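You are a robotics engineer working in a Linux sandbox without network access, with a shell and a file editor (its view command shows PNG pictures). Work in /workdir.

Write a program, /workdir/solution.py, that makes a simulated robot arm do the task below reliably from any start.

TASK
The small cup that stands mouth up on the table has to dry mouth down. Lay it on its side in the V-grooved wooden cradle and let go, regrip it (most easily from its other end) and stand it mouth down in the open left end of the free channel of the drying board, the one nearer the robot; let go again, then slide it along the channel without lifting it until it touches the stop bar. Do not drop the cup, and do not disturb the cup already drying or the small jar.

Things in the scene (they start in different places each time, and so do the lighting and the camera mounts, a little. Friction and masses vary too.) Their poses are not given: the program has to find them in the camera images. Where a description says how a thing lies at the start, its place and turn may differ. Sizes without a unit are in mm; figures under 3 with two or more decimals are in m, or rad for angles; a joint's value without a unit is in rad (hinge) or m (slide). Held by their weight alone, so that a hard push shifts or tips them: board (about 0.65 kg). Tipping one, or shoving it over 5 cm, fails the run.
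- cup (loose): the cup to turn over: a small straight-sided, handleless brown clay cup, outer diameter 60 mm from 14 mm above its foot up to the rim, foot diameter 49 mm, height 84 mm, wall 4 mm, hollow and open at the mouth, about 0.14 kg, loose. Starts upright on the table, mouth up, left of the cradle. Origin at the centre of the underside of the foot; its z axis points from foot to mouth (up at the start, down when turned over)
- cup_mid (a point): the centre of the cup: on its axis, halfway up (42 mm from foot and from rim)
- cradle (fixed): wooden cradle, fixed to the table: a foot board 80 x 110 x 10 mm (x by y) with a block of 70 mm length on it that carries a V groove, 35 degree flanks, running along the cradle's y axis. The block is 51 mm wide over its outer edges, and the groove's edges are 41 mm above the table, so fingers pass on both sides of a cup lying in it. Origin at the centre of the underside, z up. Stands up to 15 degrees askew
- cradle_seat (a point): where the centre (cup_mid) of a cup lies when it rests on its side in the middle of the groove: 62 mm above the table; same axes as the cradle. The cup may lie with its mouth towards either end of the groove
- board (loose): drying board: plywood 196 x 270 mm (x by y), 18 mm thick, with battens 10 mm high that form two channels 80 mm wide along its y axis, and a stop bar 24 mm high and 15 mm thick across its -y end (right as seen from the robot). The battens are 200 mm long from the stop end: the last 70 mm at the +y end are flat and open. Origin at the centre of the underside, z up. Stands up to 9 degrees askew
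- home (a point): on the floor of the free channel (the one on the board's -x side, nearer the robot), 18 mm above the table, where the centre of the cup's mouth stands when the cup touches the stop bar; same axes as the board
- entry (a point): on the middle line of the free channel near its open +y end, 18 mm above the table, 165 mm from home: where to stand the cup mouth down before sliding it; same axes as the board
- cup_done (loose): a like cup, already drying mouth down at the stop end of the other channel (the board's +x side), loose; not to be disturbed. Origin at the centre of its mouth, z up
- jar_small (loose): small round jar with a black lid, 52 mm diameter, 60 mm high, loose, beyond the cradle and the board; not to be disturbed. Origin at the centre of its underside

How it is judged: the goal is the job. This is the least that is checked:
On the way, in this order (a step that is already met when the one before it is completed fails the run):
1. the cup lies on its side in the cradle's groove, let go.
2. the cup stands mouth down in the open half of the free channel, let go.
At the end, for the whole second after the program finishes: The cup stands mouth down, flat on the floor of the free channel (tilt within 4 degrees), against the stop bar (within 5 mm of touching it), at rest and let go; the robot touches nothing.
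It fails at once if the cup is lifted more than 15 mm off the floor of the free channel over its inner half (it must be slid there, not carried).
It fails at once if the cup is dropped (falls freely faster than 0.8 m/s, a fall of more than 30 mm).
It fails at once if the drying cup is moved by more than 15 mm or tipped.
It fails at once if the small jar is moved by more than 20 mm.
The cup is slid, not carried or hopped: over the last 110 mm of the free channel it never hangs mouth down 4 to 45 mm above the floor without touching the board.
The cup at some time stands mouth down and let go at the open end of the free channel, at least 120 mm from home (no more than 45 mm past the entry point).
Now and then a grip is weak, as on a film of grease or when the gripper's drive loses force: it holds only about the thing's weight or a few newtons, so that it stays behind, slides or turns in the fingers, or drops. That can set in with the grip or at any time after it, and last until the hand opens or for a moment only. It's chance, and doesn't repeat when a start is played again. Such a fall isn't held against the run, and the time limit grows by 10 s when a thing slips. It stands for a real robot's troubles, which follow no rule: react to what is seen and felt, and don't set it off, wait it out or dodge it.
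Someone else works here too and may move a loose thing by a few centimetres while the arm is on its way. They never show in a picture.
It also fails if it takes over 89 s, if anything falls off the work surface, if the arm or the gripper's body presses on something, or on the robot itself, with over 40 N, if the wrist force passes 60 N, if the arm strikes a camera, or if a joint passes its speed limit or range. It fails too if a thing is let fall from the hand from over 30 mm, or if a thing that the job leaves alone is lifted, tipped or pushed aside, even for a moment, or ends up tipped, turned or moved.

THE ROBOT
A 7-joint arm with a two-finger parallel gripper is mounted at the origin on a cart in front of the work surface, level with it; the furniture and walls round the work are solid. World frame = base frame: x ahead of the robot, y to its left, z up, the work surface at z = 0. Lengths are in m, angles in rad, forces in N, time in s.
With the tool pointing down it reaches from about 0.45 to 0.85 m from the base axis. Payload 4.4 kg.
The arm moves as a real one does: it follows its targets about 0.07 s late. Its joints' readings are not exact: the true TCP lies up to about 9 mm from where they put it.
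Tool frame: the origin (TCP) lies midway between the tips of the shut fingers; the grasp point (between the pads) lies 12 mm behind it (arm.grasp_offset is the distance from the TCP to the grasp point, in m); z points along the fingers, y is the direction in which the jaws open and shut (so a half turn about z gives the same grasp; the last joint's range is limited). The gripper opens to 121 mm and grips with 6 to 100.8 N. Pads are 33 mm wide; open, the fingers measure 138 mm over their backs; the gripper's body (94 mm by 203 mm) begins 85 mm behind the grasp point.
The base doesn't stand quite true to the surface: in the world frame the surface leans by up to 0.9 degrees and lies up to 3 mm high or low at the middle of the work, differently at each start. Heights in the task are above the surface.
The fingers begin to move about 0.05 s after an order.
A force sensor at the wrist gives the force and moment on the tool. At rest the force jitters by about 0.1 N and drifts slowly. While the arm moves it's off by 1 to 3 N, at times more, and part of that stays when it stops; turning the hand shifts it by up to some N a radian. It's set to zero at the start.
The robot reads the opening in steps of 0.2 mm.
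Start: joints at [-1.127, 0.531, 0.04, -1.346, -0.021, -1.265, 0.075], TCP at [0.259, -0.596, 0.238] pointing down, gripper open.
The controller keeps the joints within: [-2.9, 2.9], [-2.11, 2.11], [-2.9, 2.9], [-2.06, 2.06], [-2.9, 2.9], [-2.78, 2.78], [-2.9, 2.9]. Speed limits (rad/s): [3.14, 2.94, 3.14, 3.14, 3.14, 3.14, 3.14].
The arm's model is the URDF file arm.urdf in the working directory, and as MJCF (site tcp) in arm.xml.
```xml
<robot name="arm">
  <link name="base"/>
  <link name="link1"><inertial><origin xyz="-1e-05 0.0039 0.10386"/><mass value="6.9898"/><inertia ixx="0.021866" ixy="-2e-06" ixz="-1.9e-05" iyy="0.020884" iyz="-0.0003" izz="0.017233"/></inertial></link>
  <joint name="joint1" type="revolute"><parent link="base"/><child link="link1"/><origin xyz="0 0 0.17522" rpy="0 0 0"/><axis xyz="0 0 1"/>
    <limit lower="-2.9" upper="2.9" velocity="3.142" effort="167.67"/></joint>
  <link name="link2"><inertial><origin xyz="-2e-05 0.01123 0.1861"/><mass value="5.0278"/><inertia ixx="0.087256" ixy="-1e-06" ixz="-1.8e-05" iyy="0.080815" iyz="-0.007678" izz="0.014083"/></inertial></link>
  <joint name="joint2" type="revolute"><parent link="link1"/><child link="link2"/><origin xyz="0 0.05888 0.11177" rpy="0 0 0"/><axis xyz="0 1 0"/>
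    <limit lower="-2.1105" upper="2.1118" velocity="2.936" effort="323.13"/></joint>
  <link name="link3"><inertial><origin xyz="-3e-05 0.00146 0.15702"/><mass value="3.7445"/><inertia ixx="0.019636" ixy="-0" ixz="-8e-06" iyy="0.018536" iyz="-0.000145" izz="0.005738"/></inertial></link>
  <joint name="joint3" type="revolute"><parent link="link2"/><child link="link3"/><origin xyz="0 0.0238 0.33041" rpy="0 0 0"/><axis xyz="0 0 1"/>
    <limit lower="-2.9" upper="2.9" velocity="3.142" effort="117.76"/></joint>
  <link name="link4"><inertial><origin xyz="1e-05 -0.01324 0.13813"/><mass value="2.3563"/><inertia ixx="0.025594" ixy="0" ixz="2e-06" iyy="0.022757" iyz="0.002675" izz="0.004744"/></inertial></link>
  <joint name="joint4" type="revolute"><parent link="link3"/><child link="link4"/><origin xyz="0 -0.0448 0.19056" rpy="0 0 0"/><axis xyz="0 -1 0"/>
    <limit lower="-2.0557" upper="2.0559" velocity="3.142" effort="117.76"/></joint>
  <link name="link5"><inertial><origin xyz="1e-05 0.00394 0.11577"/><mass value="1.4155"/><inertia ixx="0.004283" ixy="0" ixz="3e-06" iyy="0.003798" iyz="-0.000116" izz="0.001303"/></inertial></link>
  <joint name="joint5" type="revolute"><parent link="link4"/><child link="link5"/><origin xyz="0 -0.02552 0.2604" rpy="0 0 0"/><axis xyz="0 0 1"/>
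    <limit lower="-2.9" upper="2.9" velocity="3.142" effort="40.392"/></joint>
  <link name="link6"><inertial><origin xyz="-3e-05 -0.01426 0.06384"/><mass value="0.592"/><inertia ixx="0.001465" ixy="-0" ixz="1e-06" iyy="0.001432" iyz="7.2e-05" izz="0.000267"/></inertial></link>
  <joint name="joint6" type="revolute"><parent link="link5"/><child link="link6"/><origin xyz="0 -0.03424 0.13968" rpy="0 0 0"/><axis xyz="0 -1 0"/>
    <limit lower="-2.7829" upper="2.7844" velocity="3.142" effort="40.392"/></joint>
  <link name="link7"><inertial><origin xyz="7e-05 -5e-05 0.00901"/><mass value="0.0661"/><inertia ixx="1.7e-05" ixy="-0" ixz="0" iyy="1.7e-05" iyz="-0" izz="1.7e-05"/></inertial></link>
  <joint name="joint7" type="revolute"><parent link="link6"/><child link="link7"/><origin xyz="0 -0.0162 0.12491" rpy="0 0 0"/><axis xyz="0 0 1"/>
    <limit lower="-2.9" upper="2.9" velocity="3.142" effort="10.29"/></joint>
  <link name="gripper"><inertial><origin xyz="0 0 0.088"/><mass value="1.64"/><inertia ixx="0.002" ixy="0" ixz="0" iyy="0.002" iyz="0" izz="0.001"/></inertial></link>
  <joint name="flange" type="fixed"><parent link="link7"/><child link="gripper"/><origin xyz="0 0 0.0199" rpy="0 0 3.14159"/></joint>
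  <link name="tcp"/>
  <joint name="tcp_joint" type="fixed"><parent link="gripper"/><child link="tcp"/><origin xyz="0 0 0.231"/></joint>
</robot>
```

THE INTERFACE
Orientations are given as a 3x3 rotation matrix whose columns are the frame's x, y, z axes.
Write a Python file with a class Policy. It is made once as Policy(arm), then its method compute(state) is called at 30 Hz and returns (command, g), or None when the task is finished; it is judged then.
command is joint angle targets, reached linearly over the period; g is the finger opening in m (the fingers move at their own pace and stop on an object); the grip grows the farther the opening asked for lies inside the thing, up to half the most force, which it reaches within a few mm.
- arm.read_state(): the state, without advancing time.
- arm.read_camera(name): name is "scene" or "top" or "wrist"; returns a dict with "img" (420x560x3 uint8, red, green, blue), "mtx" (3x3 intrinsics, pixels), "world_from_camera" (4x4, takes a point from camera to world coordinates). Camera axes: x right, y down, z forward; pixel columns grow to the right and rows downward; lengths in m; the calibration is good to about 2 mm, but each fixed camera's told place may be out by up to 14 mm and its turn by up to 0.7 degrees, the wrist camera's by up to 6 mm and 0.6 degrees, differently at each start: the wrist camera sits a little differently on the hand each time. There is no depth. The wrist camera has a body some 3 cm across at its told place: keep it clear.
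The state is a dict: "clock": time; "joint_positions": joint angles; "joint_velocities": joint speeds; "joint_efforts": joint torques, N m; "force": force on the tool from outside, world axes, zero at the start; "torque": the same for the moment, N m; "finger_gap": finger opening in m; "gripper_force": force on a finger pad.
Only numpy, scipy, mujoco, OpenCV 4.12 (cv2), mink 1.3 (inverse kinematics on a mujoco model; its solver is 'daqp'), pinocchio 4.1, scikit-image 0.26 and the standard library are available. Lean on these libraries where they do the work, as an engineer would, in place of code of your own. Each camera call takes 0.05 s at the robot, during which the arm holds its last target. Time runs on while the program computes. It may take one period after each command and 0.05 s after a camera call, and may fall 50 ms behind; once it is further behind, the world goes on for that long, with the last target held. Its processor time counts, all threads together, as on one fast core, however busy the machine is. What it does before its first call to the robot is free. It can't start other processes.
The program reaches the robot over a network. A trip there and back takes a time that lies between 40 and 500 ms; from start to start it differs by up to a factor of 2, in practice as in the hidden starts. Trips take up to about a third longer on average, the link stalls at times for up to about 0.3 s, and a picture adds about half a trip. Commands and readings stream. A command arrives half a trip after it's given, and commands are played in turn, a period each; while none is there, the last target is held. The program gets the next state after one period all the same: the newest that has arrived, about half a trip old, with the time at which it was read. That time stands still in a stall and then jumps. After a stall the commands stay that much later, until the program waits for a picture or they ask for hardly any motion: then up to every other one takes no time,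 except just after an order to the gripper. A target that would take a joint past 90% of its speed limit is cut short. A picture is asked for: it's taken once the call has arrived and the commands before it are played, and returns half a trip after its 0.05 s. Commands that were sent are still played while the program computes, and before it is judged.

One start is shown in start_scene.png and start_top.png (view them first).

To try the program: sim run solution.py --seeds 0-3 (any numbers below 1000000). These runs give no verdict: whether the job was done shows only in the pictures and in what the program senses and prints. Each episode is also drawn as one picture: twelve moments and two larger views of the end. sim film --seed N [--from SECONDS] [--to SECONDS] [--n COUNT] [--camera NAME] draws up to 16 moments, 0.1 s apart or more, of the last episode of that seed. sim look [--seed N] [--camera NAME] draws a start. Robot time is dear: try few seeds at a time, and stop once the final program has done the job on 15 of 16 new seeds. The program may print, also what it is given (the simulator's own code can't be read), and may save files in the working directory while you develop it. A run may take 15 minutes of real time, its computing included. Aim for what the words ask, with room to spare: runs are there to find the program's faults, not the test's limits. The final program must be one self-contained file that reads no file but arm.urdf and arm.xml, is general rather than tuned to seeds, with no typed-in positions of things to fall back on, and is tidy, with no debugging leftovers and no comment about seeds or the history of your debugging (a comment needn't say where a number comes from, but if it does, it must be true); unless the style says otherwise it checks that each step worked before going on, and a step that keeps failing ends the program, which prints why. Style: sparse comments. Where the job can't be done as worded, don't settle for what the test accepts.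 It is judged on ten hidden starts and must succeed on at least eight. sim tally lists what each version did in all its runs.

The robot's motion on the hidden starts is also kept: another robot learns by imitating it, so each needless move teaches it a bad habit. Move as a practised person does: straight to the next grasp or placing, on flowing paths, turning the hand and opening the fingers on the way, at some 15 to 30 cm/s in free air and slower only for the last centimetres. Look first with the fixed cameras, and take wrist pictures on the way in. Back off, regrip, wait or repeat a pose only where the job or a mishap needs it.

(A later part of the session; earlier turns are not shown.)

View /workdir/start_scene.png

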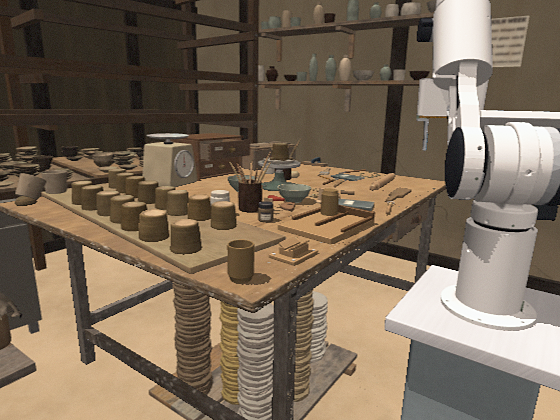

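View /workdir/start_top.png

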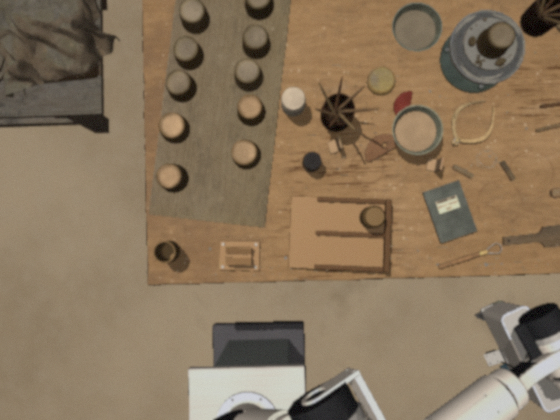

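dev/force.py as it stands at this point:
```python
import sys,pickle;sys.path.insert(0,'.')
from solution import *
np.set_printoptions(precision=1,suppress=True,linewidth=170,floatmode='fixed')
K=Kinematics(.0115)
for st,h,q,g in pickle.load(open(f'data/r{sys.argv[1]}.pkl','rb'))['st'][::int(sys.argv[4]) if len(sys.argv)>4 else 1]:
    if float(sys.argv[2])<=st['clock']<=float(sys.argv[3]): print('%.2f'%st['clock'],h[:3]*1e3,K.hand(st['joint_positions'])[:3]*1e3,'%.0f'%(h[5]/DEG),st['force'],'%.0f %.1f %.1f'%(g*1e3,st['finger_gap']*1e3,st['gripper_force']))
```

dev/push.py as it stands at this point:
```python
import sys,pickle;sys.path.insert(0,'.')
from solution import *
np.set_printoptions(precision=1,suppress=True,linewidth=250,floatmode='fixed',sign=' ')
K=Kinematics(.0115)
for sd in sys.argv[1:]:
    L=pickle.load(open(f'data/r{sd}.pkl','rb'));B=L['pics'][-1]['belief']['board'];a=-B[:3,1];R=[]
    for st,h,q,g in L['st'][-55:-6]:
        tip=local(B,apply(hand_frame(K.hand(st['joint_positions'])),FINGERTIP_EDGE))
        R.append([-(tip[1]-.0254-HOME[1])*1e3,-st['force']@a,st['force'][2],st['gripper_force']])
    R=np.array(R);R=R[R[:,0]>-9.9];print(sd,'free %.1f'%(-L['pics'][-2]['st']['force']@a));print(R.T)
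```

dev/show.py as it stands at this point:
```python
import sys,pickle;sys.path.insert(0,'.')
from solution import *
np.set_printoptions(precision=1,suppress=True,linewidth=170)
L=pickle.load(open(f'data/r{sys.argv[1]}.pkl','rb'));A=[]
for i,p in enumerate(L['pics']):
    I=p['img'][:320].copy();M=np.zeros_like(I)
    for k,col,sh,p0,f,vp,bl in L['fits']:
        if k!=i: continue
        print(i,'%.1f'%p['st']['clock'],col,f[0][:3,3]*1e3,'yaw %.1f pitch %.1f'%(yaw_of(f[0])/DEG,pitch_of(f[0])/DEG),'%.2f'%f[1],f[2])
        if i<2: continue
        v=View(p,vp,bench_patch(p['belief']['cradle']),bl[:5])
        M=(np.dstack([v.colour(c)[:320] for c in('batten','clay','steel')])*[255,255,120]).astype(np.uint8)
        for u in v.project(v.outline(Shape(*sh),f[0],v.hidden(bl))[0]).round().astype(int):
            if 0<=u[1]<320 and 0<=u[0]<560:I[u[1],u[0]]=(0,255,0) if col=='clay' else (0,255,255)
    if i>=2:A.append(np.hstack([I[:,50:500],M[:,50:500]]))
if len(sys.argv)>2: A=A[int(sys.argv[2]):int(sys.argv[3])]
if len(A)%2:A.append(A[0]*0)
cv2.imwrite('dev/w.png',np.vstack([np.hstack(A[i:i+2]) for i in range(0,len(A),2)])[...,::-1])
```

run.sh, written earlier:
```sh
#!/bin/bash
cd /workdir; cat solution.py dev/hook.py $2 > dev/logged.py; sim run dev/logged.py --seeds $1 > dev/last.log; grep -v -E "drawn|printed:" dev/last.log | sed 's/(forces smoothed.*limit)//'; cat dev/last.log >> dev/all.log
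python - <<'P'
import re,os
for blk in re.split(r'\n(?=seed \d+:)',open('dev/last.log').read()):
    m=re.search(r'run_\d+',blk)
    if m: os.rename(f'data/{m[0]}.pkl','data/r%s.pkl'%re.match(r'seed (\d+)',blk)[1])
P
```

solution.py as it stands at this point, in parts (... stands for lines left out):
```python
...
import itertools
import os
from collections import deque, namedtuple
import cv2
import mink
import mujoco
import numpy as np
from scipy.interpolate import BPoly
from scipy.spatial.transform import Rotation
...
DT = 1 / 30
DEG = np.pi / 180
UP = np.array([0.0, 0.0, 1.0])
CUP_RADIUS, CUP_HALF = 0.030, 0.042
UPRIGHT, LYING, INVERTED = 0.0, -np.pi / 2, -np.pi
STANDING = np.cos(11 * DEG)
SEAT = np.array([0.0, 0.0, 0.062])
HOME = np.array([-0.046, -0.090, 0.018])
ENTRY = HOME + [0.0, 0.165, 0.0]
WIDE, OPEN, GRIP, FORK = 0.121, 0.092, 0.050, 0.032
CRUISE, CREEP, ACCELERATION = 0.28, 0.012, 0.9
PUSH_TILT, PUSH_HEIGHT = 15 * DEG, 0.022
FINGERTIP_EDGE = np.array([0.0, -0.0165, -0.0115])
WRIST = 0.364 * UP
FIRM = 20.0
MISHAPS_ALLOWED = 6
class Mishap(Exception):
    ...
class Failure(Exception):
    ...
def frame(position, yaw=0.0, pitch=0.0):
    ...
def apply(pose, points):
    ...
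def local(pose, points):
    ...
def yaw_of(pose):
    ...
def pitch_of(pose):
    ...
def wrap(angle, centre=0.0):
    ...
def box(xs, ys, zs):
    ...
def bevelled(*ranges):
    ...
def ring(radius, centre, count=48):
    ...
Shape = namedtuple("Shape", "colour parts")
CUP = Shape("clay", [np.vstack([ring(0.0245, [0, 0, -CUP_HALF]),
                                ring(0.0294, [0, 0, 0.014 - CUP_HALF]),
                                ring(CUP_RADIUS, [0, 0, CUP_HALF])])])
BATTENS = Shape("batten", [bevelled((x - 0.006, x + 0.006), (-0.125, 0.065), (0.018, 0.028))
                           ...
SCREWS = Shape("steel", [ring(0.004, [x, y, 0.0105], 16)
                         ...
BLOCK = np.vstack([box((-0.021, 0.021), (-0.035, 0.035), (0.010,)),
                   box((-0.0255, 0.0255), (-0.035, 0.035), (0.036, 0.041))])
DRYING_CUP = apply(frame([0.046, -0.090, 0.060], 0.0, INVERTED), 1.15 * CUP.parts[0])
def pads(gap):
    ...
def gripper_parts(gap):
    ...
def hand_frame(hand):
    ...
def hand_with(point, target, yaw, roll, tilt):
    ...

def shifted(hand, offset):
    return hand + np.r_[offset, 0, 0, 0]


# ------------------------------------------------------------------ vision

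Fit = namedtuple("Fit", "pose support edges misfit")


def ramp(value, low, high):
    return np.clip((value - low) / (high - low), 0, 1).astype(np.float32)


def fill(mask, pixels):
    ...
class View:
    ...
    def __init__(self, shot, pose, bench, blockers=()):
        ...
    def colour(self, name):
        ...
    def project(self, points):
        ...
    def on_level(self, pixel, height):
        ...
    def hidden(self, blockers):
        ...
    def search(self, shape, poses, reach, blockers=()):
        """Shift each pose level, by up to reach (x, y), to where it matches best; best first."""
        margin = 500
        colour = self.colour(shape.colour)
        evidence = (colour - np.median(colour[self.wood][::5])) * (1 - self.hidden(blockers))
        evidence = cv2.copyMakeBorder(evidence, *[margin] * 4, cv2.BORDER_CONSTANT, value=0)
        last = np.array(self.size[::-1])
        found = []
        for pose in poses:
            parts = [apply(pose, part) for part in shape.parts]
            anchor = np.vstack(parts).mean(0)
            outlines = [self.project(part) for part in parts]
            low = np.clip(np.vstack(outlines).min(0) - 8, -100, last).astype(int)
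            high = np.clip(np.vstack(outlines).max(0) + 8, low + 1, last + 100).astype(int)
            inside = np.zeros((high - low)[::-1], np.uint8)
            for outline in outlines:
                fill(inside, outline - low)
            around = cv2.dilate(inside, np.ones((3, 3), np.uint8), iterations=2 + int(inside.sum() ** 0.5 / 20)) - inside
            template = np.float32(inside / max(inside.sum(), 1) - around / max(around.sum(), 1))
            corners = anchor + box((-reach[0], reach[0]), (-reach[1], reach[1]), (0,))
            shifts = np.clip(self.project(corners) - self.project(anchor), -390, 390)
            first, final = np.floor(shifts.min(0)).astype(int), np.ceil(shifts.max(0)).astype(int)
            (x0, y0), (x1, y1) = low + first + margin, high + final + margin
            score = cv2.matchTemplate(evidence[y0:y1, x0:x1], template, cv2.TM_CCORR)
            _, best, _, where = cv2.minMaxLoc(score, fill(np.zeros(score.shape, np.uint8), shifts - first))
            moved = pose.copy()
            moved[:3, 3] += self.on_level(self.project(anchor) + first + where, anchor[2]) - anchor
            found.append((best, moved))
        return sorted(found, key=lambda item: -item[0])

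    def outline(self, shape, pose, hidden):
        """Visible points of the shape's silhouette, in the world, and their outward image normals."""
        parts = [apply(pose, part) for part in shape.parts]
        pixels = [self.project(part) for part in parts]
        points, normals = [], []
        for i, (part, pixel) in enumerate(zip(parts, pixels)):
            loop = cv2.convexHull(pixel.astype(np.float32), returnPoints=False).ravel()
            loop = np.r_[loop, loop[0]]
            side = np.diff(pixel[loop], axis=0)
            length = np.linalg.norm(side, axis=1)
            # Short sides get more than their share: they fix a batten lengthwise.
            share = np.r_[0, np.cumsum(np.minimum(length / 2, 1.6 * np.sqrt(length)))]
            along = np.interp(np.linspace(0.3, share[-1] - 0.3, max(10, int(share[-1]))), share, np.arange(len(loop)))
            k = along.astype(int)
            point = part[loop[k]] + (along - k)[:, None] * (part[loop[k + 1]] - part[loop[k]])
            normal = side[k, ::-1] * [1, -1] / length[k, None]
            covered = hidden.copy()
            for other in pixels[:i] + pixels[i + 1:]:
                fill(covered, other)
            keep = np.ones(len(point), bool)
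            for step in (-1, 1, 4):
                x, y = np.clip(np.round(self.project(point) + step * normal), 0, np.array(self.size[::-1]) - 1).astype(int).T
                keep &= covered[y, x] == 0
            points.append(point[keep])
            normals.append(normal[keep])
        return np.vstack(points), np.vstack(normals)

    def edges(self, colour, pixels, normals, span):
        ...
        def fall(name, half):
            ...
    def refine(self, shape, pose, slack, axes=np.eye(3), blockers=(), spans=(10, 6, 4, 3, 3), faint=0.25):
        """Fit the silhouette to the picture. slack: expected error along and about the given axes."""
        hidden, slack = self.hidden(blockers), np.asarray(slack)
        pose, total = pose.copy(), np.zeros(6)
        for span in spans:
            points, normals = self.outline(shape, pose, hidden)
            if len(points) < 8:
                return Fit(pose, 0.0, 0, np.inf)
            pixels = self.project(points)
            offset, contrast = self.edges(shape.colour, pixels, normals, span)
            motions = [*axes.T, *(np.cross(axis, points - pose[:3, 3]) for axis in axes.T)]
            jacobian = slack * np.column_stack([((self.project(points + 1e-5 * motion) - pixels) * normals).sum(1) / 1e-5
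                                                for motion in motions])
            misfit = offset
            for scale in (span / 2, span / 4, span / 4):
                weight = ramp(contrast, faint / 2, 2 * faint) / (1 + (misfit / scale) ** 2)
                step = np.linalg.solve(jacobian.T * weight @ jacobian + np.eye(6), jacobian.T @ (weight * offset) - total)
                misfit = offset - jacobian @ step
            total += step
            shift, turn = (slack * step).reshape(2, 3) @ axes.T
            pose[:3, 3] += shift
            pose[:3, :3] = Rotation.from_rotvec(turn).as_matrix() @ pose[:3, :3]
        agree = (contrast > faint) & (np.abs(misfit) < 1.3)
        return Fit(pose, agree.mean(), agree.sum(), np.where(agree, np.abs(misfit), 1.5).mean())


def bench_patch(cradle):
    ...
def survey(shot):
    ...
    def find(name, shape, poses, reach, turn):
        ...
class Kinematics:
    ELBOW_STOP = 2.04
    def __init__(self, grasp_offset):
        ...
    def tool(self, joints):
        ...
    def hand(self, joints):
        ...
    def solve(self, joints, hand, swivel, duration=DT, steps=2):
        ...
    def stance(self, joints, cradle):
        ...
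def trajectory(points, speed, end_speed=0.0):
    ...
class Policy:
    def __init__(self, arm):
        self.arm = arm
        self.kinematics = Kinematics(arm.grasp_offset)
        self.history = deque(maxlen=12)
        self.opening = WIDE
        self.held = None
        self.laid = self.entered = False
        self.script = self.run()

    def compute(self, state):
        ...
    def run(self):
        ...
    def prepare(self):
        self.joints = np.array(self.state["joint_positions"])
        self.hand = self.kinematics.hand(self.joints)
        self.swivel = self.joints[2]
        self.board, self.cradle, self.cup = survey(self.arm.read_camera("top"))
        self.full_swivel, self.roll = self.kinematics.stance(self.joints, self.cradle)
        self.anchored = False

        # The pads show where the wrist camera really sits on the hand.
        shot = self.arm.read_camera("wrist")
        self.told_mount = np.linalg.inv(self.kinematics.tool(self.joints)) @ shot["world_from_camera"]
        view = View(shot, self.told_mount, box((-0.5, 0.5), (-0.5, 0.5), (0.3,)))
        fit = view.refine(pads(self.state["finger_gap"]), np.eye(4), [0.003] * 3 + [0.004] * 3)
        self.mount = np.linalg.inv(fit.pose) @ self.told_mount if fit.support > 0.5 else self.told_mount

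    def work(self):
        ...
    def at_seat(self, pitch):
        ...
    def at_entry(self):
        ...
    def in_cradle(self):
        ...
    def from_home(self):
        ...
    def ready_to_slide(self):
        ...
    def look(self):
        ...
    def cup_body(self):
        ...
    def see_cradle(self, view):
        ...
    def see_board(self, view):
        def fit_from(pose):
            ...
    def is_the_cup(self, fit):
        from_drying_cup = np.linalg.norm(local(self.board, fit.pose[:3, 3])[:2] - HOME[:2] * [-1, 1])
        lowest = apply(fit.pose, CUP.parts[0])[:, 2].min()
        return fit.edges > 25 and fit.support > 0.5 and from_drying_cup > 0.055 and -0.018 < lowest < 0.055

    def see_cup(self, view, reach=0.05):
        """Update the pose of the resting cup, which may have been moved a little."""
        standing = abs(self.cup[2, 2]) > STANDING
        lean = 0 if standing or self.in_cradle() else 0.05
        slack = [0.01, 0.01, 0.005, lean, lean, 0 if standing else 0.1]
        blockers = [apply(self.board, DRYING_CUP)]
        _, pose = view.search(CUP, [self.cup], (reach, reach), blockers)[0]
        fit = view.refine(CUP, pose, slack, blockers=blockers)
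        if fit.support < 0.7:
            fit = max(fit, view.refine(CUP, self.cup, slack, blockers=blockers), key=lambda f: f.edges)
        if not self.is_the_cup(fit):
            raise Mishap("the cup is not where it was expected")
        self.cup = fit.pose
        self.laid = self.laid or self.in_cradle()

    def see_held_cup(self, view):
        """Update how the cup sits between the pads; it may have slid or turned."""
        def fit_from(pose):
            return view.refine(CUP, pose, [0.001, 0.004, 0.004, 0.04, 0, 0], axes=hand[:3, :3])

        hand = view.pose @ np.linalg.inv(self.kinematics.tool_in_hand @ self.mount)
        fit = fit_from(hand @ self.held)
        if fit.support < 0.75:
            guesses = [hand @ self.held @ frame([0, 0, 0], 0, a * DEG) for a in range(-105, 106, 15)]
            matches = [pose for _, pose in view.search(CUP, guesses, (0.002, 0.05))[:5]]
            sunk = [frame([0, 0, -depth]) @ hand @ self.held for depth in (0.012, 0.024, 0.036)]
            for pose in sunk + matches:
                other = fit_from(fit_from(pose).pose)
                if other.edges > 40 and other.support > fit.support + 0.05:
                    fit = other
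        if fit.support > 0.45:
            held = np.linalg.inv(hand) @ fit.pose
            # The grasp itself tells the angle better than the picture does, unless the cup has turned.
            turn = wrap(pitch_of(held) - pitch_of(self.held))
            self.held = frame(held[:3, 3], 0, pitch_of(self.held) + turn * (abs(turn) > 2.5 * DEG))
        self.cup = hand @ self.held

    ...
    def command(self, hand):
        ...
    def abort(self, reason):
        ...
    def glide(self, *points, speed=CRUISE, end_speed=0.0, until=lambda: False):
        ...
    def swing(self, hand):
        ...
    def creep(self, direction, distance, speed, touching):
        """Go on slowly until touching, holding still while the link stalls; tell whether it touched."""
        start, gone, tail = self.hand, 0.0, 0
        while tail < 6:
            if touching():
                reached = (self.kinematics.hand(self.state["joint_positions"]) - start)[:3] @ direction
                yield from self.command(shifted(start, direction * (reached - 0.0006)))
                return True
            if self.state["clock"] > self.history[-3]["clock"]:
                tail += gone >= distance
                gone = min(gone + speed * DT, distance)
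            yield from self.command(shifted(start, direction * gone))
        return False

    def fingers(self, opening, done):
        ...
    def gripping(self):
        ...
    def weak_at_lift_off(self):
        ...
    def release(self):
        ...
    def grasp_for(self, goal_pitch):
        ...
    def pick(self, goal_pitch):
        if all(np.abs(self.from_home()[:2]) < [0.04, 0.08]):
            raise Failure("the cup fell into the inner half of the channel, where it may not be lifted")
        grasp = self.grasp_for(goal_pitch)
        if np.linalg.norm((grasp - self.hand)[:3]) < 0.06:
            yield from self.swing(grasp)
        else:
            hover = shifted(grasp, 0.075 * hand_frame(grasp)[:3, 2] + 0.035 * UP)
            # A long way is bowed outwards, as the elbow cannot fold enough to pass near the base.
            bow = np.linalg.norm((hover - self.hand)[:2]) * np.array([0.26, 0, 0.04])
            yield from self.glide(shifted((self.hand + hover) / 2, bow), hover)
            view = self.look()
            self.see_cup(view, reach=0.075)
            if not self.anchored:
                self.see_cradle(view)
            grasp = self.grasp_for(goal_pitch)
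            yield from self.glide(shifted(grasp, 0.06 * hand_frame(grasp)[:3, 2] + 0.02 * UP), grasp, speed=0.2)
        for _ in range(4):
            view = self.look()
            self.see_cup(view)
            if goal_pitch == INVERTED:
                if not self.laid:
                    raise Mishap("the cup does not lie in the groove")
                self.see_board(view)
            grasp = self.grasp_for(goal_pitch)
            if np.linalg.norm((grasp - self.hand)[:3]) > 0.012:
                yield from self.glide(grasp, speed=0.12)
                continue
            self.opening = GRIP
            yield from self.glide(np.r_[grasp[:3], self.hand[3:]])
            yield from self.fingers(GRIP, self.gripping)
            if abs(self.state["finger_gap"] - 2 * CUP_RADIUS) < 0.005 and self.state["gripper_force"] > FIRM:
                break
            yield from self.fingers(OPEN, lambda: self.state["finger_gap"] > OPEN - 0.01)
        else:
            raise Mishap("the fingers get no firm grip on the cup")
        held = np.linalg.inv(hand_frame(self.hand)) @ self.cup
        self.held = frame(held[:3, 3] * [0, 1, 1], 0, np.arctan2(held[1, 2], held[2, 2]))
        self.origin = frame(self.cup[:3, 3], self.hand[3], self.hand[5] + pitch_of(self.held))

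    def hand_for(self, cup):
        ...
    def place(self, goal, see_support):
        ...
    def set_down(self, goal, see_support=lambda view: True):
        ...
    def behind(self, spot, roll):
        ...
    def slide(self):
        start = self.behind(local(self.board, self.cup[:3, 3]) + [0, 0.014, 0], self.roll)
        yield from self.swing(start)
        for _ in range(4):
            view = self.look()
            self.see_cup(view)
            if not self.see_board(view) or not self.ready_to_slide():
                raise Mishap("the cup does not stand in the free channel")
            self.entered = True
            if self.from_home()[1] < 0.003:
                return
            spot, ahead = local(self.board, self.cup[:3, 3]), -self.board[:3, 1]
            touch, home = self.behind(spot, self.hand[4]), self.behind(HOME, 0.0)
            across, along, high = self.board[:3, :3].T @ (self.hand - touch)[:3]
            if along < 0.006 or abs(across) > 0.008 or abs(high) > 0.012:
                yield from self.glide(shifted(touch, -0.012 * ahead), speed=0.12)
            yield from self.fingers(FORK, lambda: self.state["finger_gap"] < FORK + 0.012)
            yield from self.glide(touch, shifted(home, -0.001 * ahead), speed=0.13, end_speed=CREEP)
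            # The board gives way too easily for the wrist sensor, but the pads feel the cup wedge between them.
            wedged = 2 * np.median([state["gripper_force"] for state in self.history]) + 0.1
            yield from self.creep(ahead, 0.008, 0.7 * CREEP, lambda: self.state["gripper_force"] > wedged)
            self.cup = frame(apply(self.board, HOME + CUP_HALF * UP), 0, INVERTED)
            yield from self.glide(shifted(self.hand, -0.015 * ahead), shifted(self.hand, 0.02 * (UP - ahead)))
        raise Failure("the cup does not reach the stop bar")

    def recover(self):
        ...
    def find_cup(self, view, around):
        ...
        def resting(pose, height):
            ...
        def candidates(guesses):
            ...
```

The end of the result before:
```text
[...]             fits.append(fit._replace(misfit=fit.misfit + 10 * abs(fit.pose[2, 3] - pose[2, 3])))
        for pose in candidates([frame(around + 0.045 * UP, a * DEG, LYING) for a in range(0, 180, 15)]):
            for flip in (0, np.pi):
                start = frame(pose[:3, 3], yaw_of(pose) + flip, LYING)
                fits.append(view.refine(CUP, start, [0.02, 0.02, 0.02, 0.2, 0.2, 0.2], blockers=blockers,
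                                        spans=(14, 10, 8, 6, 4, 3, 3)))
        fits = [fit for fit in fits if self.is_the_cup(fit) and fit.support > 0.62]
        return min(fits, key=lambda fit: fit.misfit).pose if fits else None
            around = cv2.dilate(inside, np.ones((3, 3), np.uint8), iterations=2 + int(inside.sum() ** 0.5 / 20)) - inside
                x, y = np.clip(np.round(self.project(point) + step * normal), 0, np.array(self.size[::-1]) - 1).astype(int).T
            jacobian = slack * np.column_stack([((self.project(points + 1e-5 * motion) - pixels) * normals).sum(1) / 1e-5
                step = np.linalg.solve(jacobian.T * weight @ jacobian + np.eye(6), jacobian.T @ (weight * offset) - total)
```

```bash
cd /workdir; python - <<'E'
s=open('solution.py').read()
def rep(a,b):
    global s
    assert a in s,a
    s=s.replace(a,b)
rep("(reached - 0.0006)","(reached - 0.0012)")
rep('''            around = cv2.dilate(inside, np.ones((3, 3), np.uint8), iterations=2 + int(inside.sum() ** 0.5 / 20)) - inside''',
'''            band = 2 + int(inside.sum() ** 0.5 / 20)
            around = cv2.dilate(inside, np.ones((3, 3), np.uint8), iterations=band) - inside''')
rep('''                x, y = np.clip(np.round(self.project(point) + step * normal), 0, np.array(self.size[::-1]) - 1).astype(int).T''',
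'''                probe = np.round(self.project(point) + step * normal)
                x, y = np.clip(probe, 0, np.array(self.size[::-1]) - 1).astype(int).T''')
rep('''            jacobian = slack * np.column_stack([((self.project(points + 1e-5 * motion) - pixels) * normals).sum(1) / 1e-5
                                                for motion in motions])''',
'''            flows = [(self.project(points + 1e-5 * motion) - pixels) / 1e-5 for motion in motions]
            jacobian = slack * (np.array(flows) * normals).sum(2).T''')
rep('''                step = np.linalg.solve(jacobian.T * weight @ jacobian + np.eye(6), jacobian.T @ (weight * offset) - total)''',
'''                weighted = jacobian.T * weight
                step = np.linalg.solve(weighted @ jacobian + np.eye(6), weighted @ offset - total)''')
rep('''        fit = fit_from(hand @ self.held)
''','''        fit = fit_from(fit_from(hand @ self.held).pose)
''')
rep('Fit = namedtuple(','# support: the share of the visible outline that lies on edges; edges: the number of such points.\nFit = namedtuple(')
rep("        self.anchored = False\n\n","\n")
rep("self.laid = self.entered = False","self.anchored = self.laid = self.entered = False")
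open('solution.py','w').write(s)
E
python dev/replay.py 100 | cut -c1-130; sim run solution.py --seeds 300-307 | sed 's/(forces smoothed.*limit)//' | grep -v -E "printed|drawn"
```

```text
100 2 | Cup [467.9 152.6  40.6] 0.0 0.82 81 n1 | steel1 [475.6  30.4  -1.8] 12.5 1.00 18 n1 19ms
100 3 | Cup [467.9 152.1  40.9] 0.0 0.87 116 n1 15ms
100 4 | held [474.4  31.7  88.3] -92.9 1.00 89 n2 | steel1 [479.2  27.4   3.8] 12.7 1.00 32 n1 21ms
100 5 | Cup [477.4  26.7  61.6] -90.0 0.84 71 n1 | board1 [ 536.5 -267.2   -4.4] -2.9 0.66 67 n2 34ms
100 6 | held [ 493.2 -191.4   84.3] -182.7 0.93 51 n2 | board1 [ 539.5 -269.1    4.6] -3.5 0.81 124 n1 39ms
100 7 | Cup [ 497.5 -189.8   62.7] -180.0 0.99 162 n1 | board1 [ 538.6 -266.6    2.3] -3.6 0.74 85 n1 32ms
100 8 | Cup [ 486.5 -354.4   64.9] -180.0 0.94 141 n1 | board1 [ 539.4 -267.7    3.9] -3.2 0.79 55 n1 28ms
seed 300: ran (22.03 s)
  peaks : {'wrist_N': 15.66, 'joint_speed': 0.56}; upsets: ['cup was moved 15 mm at 3.0 s']
    done: the cup stands mouth down, -0.5 mm from the stop bar
seed 301: ran (22.27 s, 0.12 s of it while the program computed)
  peaks : {'wrist_N': 12.91, 'joint_speed': 0.67}; upsets: ['cup was moved 23 mm at 3.0 s']
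    done: the cup stands mouth down, 0.2 mm from the stop bar
seed 302: ran (22.62 s)
  peaks : {'wrist_N': 21.04, 'joint_speed': 0.59}; upsets: ['cup was moved 35 mm at 3.4 s']
    done: the cup stands mouth down, -0.2 mm from the stop bar
seed 303: ran (21.75 s)
  peaks : {'wrist_N': 13.8, 'joint_speed': 0.62}
    done: the cup stands mouth down, 0.7 mm from the stop bar
seed 304: ran (22.52 s)
  peaks : {'wrist_N': 12.67, 'joint_speed': 0.59}
    done: the cup stands mouth down, -0.0 mm from the stop bar
seed 305: ran (24.8 s)
  peaks : {'wrist_N': 26.26, 'joint_speed': 0.66}; upsets: ['cup was moved 32 mm at 2.8 s']
    13.0 s: the hand bumped into something
    done: the cup stands mouth down, -1.8 mm from the stop bar
seed 306: ran (22.2 s)
  peaks : {'wrist_N': 13.06, 'joint_speed': 0.69}; upsets: ['cup was moved 31 mm at 2.7 s']
    done: the cup stands mouth down, -0.1 mm from the stop bar
seed 307: ran (22.56 s)
  peaks : {'wrist_N': 23.8, 'joint_speed': 0.56}
    done: the cup stands mouth down, -0.6 mm from the stop bar
8 run
```

```bash
cd /workdir; sim film --seed 305 --from 11.4 --to 13.2 --n 8 --camera wrist; sed -i 's/fit = fit_from(fit_from(hand @ self.held).pose)/fit = fit_from(hand @ self.held)/; s/abs(turn) > 2.5 \* DEG/abs(turn) > 4 * DEG/' solution.py; dev/run.sh 305; python dev/replay.py 305; python dev/force.py 305 11.4 13.2
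```

```text
picture: /workdir/pics/part_2_305.png
seed 305: ran (23.03 s, 0.06 s of it while the program computed)
  peaks : {'wrist_N': 19.09, 'joint_speed': 0.66}; upsets: ['cup was moved 32 mm at 2.8 s']
    creep t=9.9 True 3.2 mm
    creep t=16.7 True 3.0 mm
    creep t=20.9 True -0.9 mm
    done: the cup stands mouth down, -0.8 mm from the stop bar
    run_938343 stance -0.6 0 from_home [-1.8 -0.8 -0.1] q4min -2.002
1 run
305 2 | Cup [450.4 173.4  41.3] 0.0 0.57 64 n2 | steel1 [447.9 -11.2  -2.1] 0.5 1.00 19 n1 16ms
305 3 | Cup [450.8 172.5  41.1] 0.0 0.77 100 n1 12ms
305 4 | held [444.0 -12.5  88.6] -90.0 0.89 75 n1 | steel1 [452.0 -12.7  -0.3] 1.2 1.00 32 n1 15ms
305 5 | Cup [448.7 -16.5  59.4] -90.0 0.84 71 n2 | board1 [ 512.5 -287.3  -10.5] -3.2 0.65 72 n1 26ms
305 6 | held [ 466.3 -211.0   76.5] -180.1 0.79 45 n1 | board1 [ 515.6 -277.5   -2.0] -3.0 0.78 121 n1 26ms
305 7 | Cup [ 472.7 -202.1   57.0] -180.0 0.94 157 n1 | board1 [ 515.2 -278.9   -4.9] -2.9 0.64 69 n2 32ms
305 8 | Cup [ 462.6 -366.2   56.0] -180.0 0.93 140 n1 | board1 [ 515.1 -277.8   -3.8] -2.9 0.88 61 n1 23ms
11.40 [452.7  -9.8  74.8] [454.1  -9.7  77.1] 14 [-0.6 -0.1 -0.0] 92 92.0 0.0
11.43 [452.7  -9.7  74.4] [454.0  -9.8  77.2] 17 [-0.8 -0.1  0.1] 92 92.0 0.0
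11.47 [452.6  -9.7  74.0] [453.9  -9.7  77.3] 19 [-0.1 -0.0 -0.4] 92 92.0 0.0
11.51 [452.5  -9.7  73.6] [453.8  -9.5  77.4] 21 [ 0.0 -0.3  0.0] 92 92.0 0.0
11.54 [452.5  -9.7  73.1] [453.8  -9.3  77.5] 23 [-0.2  0.1  0.2] 92 92.0 0.0
11.57 [452.4  -9.7  72.5] [453.8  -9.1  77.6] 25 [ 0.3 -0.1  0.1] 92 92.0 0.0
11.61 [452.4  -9.7  71.9] [453.8  -8.9  77.6] 27 [ 0.4 -0.2  0.2] 92 92.0 0.0
11.64 [452.3  -9.7  71.2] [453.8  -8.7  77.5] 29 [ 0.2 -0.1  0.3] 92 92.0 0.0
11.66 [452.3  -9.7  70.5] [453.8  -8.6  77.4] 32 [0.4 0.1 0.1] 92 92.0 0.0
11.70 [452.2  -9.7  69.7] [453.7  -8.5  77.0] 34 [-0.0  0.2  0.6] 92 92.0 0.0
11.72 [452.2  -9.7  69.0] [453.6  -8.4  76.8] 36 [-0.1 -0.1  0.7] 92 92.0 0.0
11.77 [452.1  -9.7  68.2] [453.5  -8.4  76.2] 37 [ 0.2 -0.5  0.6] 92 92.0 0.0
11.81 [452.1  -9.7  67.5] [453.4  -8.4  75.6] 39 [-0.2  0.1 -0.1] 92 92.0 0.0
11.83 [452.0  -9.7  66.8] [453.3  -8.6  75.3] 41 [-0.4  0.5  0.2] 92 92.0 0.0
11.85 [452.0  -9.7  66.2] [453.3  -8.7  75.1] 42 [-0.4  0.2  0.5] 92 92.0 0.0
11.90 [452.0  -9.7  65.7] [453.7  -9.0  74.4] 43 [-0.2 -0.6  1.3] 92 92.0 0.0
11.93 [452.0  -9.7  65.4] [453.8  -9.1  74.0] 44 [ 0.4 -0.5  1.0] 92 92.0 0.0
11.97 [451.9  -9.7  65.1] [453.8  -9.0  73.1] 44 [ 0.5 -0.2  1.2] 92 92.0 0.0
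11.99 [451.9  -9.7  64.9] [453.6  -9.0  72.5] 45 [0.8 0.6 0.9] 92 92.0 0.0
12.03 [451.9  -9.7  64.8] [453.1  -9.2  71.6] 45 [0.4 0.4 0.3] 92 92.0 0.0
12.06 [451.9  -9.7  64.7] [452.7  -9.3  70.7] 45 [-0.1  0.3  0.8] 92 92.0 0.0
12.09 [451.9  -9.7  64.7] [452.4  -9.3  69.6] 45 [-0.1  0.0  0.4] 92 92.0 0.0
12.14 [451.9  -9.7  64.7] [452.1  -8.8  67.9] 45 [-0.3  0.6  0.1] 50 92.0 0.0
12.46 [451.7  -9.9  64.6] [451.8  -9.5  64.8] 45 [ 0.4 -0.2  0.5] 50 92.0 0.0
12.46 [451.3 -10.4  64.3] [451.8  -9.5  64.8] 45 [ 0.4 -0.2  0.5] 50 92.0 0.0
12.46 [450.7 -11.1  63.9] [451.8  -9.5  64.8] 45 [ 0.4 -0.2  0.5] 50 92.0 0.0
12.46 [450.0 -11.9  63.4] [451.8  -9.5  64.8] 45 [ 0.4 -0.2  0.5] 50 92.0 0.0
12.46 [449.4 -12.6  62.9] [451.8  -9.5  64.8] 45 [ 0.4 -0.2  0.5] 50 92.0 0.0
12.68 [448.9 -13.2  62.6] [452.2  -9.7  65.5] 45 [-0.1 -0.1  0.4] 50 92.0 0.0
12.70 [448.7 -13.4  62.4] [452.2  -9.7  65.4] 45 [-0.0 -0.1  0.4] 50 92.0 0.0
12.72 [448.6 -13.5  62.4] [452.2  -9.7  65.4] 45 [ 0.0 -0.3  0.3] 50 92.0 0.0
12.77 [448.6 -13.5  62.4] [452.2  -9.6  65.3] 45 [-0.3 -0.0  0.4] 50 91.7 0.0
12.81 [448.6 -13.5  62.4] [452.2  -9.6  65.2] 45 [-0.0  0.1  0.4] 50 88.3 0.0
12.83 [448.6 -13.5  62.4] [452.2  -9.7  65.2] 45 [0.3 0.3 0.5] 50 85.4 0.0
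12.88 [448.6 -13.5  62.4] [451.9 -10.1  64.9] 45 [0.5 0.4 0.7] 50 79.4 0.0
12.90 [448.6 -13.5  62.4] [451.5 -10.5  64.5] 45 [0.4 0.4 0.8] 50 75.5 0.0
12.93 [448.6 -13.5  62.4] [450.8 -11.3  64.0] 45 [-0.2  0.4  0.9] 50 70.2 0.0
12.97 [448.6 -13.5  62.4] [450.0 -12.2  63.5] 45 [-0.2  0.2  0.5] 50 64.6 0.0
13.00 [448.6 -13.5  62.4] [449.5 -12.9  63.2] 45 [ 3.7 -0.1  4.6] 50 59.3 1.0
13.04 [448.6 -13.5  62.4] [449.6 -13.3  63.1] 45 [2.8 0.5 4.7] 50 58.6 50.3
13.07 [448.6 -13.5  62.4] [449.7 -13.4  63.0] 45 [3.1 0.9 5.5] 50 58.6 50.3
13.10 [448.6 -13.5  62.5] [449.7 -13.4  63.0] 45 [3.3 0.9 5.5] 50 58.6 50.3
13.13 [448.6 -13.5  62.7] [449.7 -13.4  63.0] 45 [3.2 1.0 5.7] 50 58.6 50.3
13.16 [448.6 -13.5  63.4] [449.7 -13.4  63.0] 45 [3.4 1.0 5.7] 50 58.6 50.3
13.20 [448.6 -13.5  64.7] [449.7 -13.4  63.0] 45 [3.3 0.9 5.7] 50 58.6 50.3
```

View /workdir/pics/part_2_305.png

```bash
cd /workdir; python dev/push.py 305; python dev/show.py 305 >/dev/null
```

View /workdir/dev/w.png

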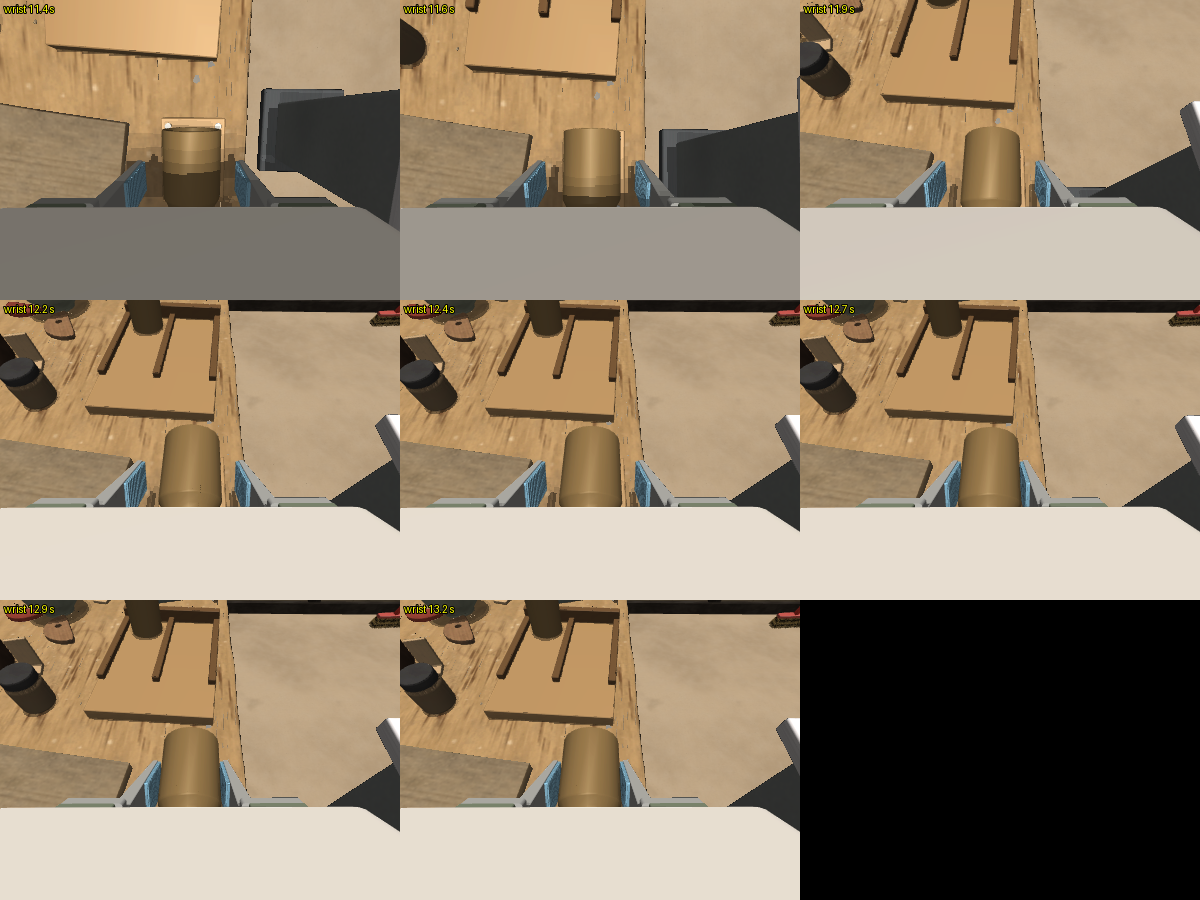

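```text
305 free -0.2
[[-5.1 -2.8 -1.6 -0.9 -0.8 -0.9 -0.9 -0.9 -1.0 -1.6 -2.1 -2.4 -3.2 -3.9 -5.3]
 [-1.0 -1.0 -0.9  1.5  1.1  0.9  0.8  1.0 -0.8  0.4  0.2  0.0 -0.7 -0.5 -1.1]
 [-0.3 -0.1  0.4  1.9  1.8  0.7  0.5  0.2 -0.2  0.0  0.2  0.4 -0.1 -0.4 -0.4]
 [ 0.1  0.1  0.1  0.9  0.8  0.3  0.4  0.5  0.2  0.0  0.0  0.0  0.0  0.0  0.0]]
```

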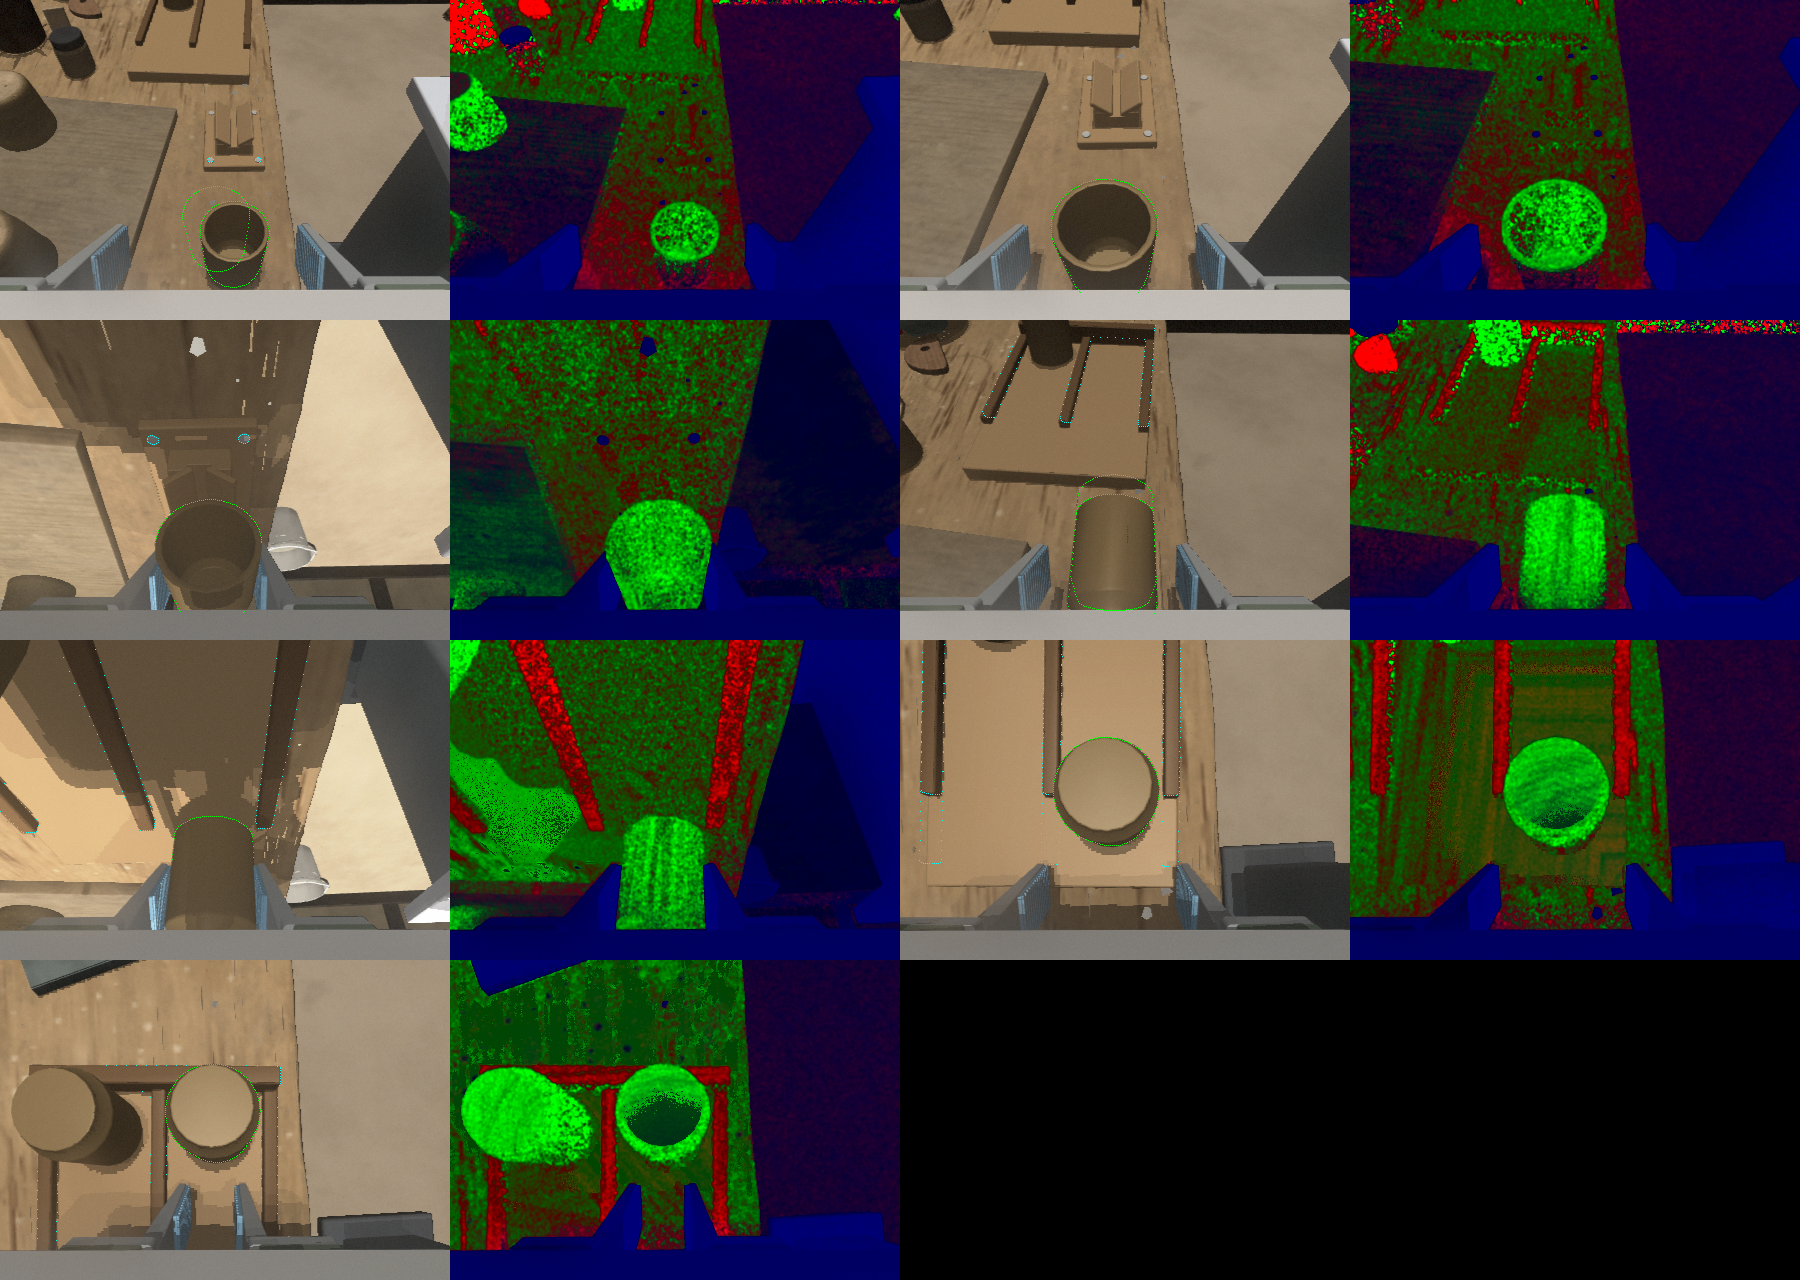

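```bash
cd /workdir; python - <<'E'
s=open('solution.py').read()
def rep(a,b):
    global s
    assert a in s,a
    s=s.replace(a,b)
rep('''            if np.linalg.norm((grasp - self.hand)[:3]) > 0.012:
                yield from self.glide(grasp, speed=0.12)
                continue
            self.opening = GRIP
            yield from self.glide(np.r_[grasp[:3], self.hand[3:]])
''','''            miss, jaws = (grasp - self.hand)[:3], hand_frame(self.hand)[:3, 0]
            if np.linalg.norm(miss) > 0.008:
                yield from self.glide(grasp, speed=0.12)
                if np.linalg.norm(miss) > 0.015:
                    continue
            else:
                # Only the centring matters, and it is done while the fingers close.
                self.opening = GRIP
                yield from self.glide(shifted(self.hand, (miss @ jaws) * jaws))
''')
rep('''        fit = view.refine(CUP, pose, slack, blockers=blockers)
        if fit.support < 0.7:
            fit = max(fit, view.refine(CUP, self.cup, slack, blockers=blockers), key=lambda f: f.edges)
        if not self.is_the_cup(fit):
            raise Mishap("the cup is not where it was expected")
        self.cup = fit.pose
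''','''        fits = [view.refine(CUP, start, slack, blockers=blockers) for start in (pose, self.cup)]
        fits = [fit for fit in fits if self.is_the_cup(fit)]
        if not fits:
            raise Mishap("the cup is not where it was expected")
        self.cup = min(fits, key=lambda fit: fit.misfit).pose
''')
rep("fit.edges > 25 and fit.support > 0.5","fit.edges > 25 and fit.support > 0.45")
rep("shifted(home, -0.001 * ahead)","shifted(home, -0.003 * ahead)")
rep("self.creep(ahead, 0.008,","self.creep(ahead, 0.01,")
open('solution.py','w').write(s)
E
python dev/replay.py 305 101 104| cut -c1-60 | grep Cup | paste - -; sim run solution.py --seeds 400-407 | sed 's/(forces smoothed.*limit)//' | grep -v -E "printed|drawn"
```

```text
305 2 | Cup [450.4 173.4  41.3] 0.0 0.57 64 n2 | steel1 [447	305 3 | Cup [450.8 172.5  41.1] 0.0 0.77 100 n2 18ms
305 5 | Cup [448.7 -16.5  59.4] -90.0 0.84 71 n2 | board1 [ 	305 7 | Cup [ 472.7 -202.1   57.0] -180.0 0.94 157 n2 | boar
305 8 | Cup [ 462.6 -366.2   56.0] -180.0 0.93 140 n2 | boar	101 2 | Cup [494.9 139.7  36.7] 0.0 0.95 104 n2 | steel1 [44
101 3 | Cup [495.0 138.1  35.9] 0.0 0.93 124 n2 21ms	101 5 | Cup [441.7   1.5  56.3] -90.0 0.97 83 n2 | board1 [ 
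101 6 | Cup [441.8   1.7  56.5] -90.0 0.99 83 n2 | board1 [ 	101 8 | Cup [ 501.0 -243.8   60.7] -180.0 0.99 163 n2 | boar
101 9 | Cup [ 513.1 -406.5   63.2] -180.0 0.94 141 n2 | boar	104 2 | Cup [454.0 159.6  44.6] 0.0 0.93 103 n2 | steel1 [44
104 3 | Cup [454.7 157.5  42.7] 0.0 0.83 109 n2 20ms	104 5 | Cup [445.1 -46.1  60.0] -90.0 0.89 73 n2 | board1 [ 
104 7 | Cup [ 483.7 -243.4   62.4] -180.0 0.99 163 n2 | boar	104 8 | Cup [ 486.4 -410.9   62.4] -180.0 0.96 144 n2 | boar
seed 400: ran (22.55 s)
  peaks : {'wrist_N': 10.78, 'joint_speed': 0.6}
    done: the cup stands mouth down, -1.7 mm from the stop bar
seed 401: ran (22.87 s)
  peaks : {'wrist_N': 10.25, 'joint_speed': 0.59}; upsets: ['cup was moved 19 mm at 3.4 s']
    done: the cup stands mouth down, -1.4 mm from the stop bar
seed 402: ran (23.43 s)
  peaks : {'wrist_N': 9.22, 'joint_speed': 0.59}; upsets: ['cup was moved 20 mm at 3.2 s']
    done: the cup stands mouth down, 0.6 mm from the stop bar
seed 403: ran (23.21 s)
  peaks : {'wrist_N': 11.73, 'joint_speed': 0.61}; upsets: ['cup was moved 28 mm at 3.4 s']
    done: the cup stands mouth down, 0.5 mm from the stop bar
seed 404: ran (22.67 s)
  peaks : {'wrist_N': 9.86, 'joint_speed': 0.7}; upsets: ['cup was moved 27 mm at 3.0 s']
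    done: the cup stands mouth down, -1.1 mm from the stop bar
seed 405: ran (23.1 s)
  peaks : {'wrist_N': 12.99, 'joint_speed': 0.62}
    done: the cup stands mouth down, -1.0 mm from the stop bar
seed 406: ran (22.54 s)
  peaks : {'wrist_N': 10.6, 'joint_speed': 0.57}
    done: the cup stands mouth down, 0.1 mm from the stop bar
seed 407: ran (28.27 s)
  peaks : {'wrist_N': 10.76, 'joint_speed': 0.62}
    giving up: the cup does not reach the stop bar
8 run
```

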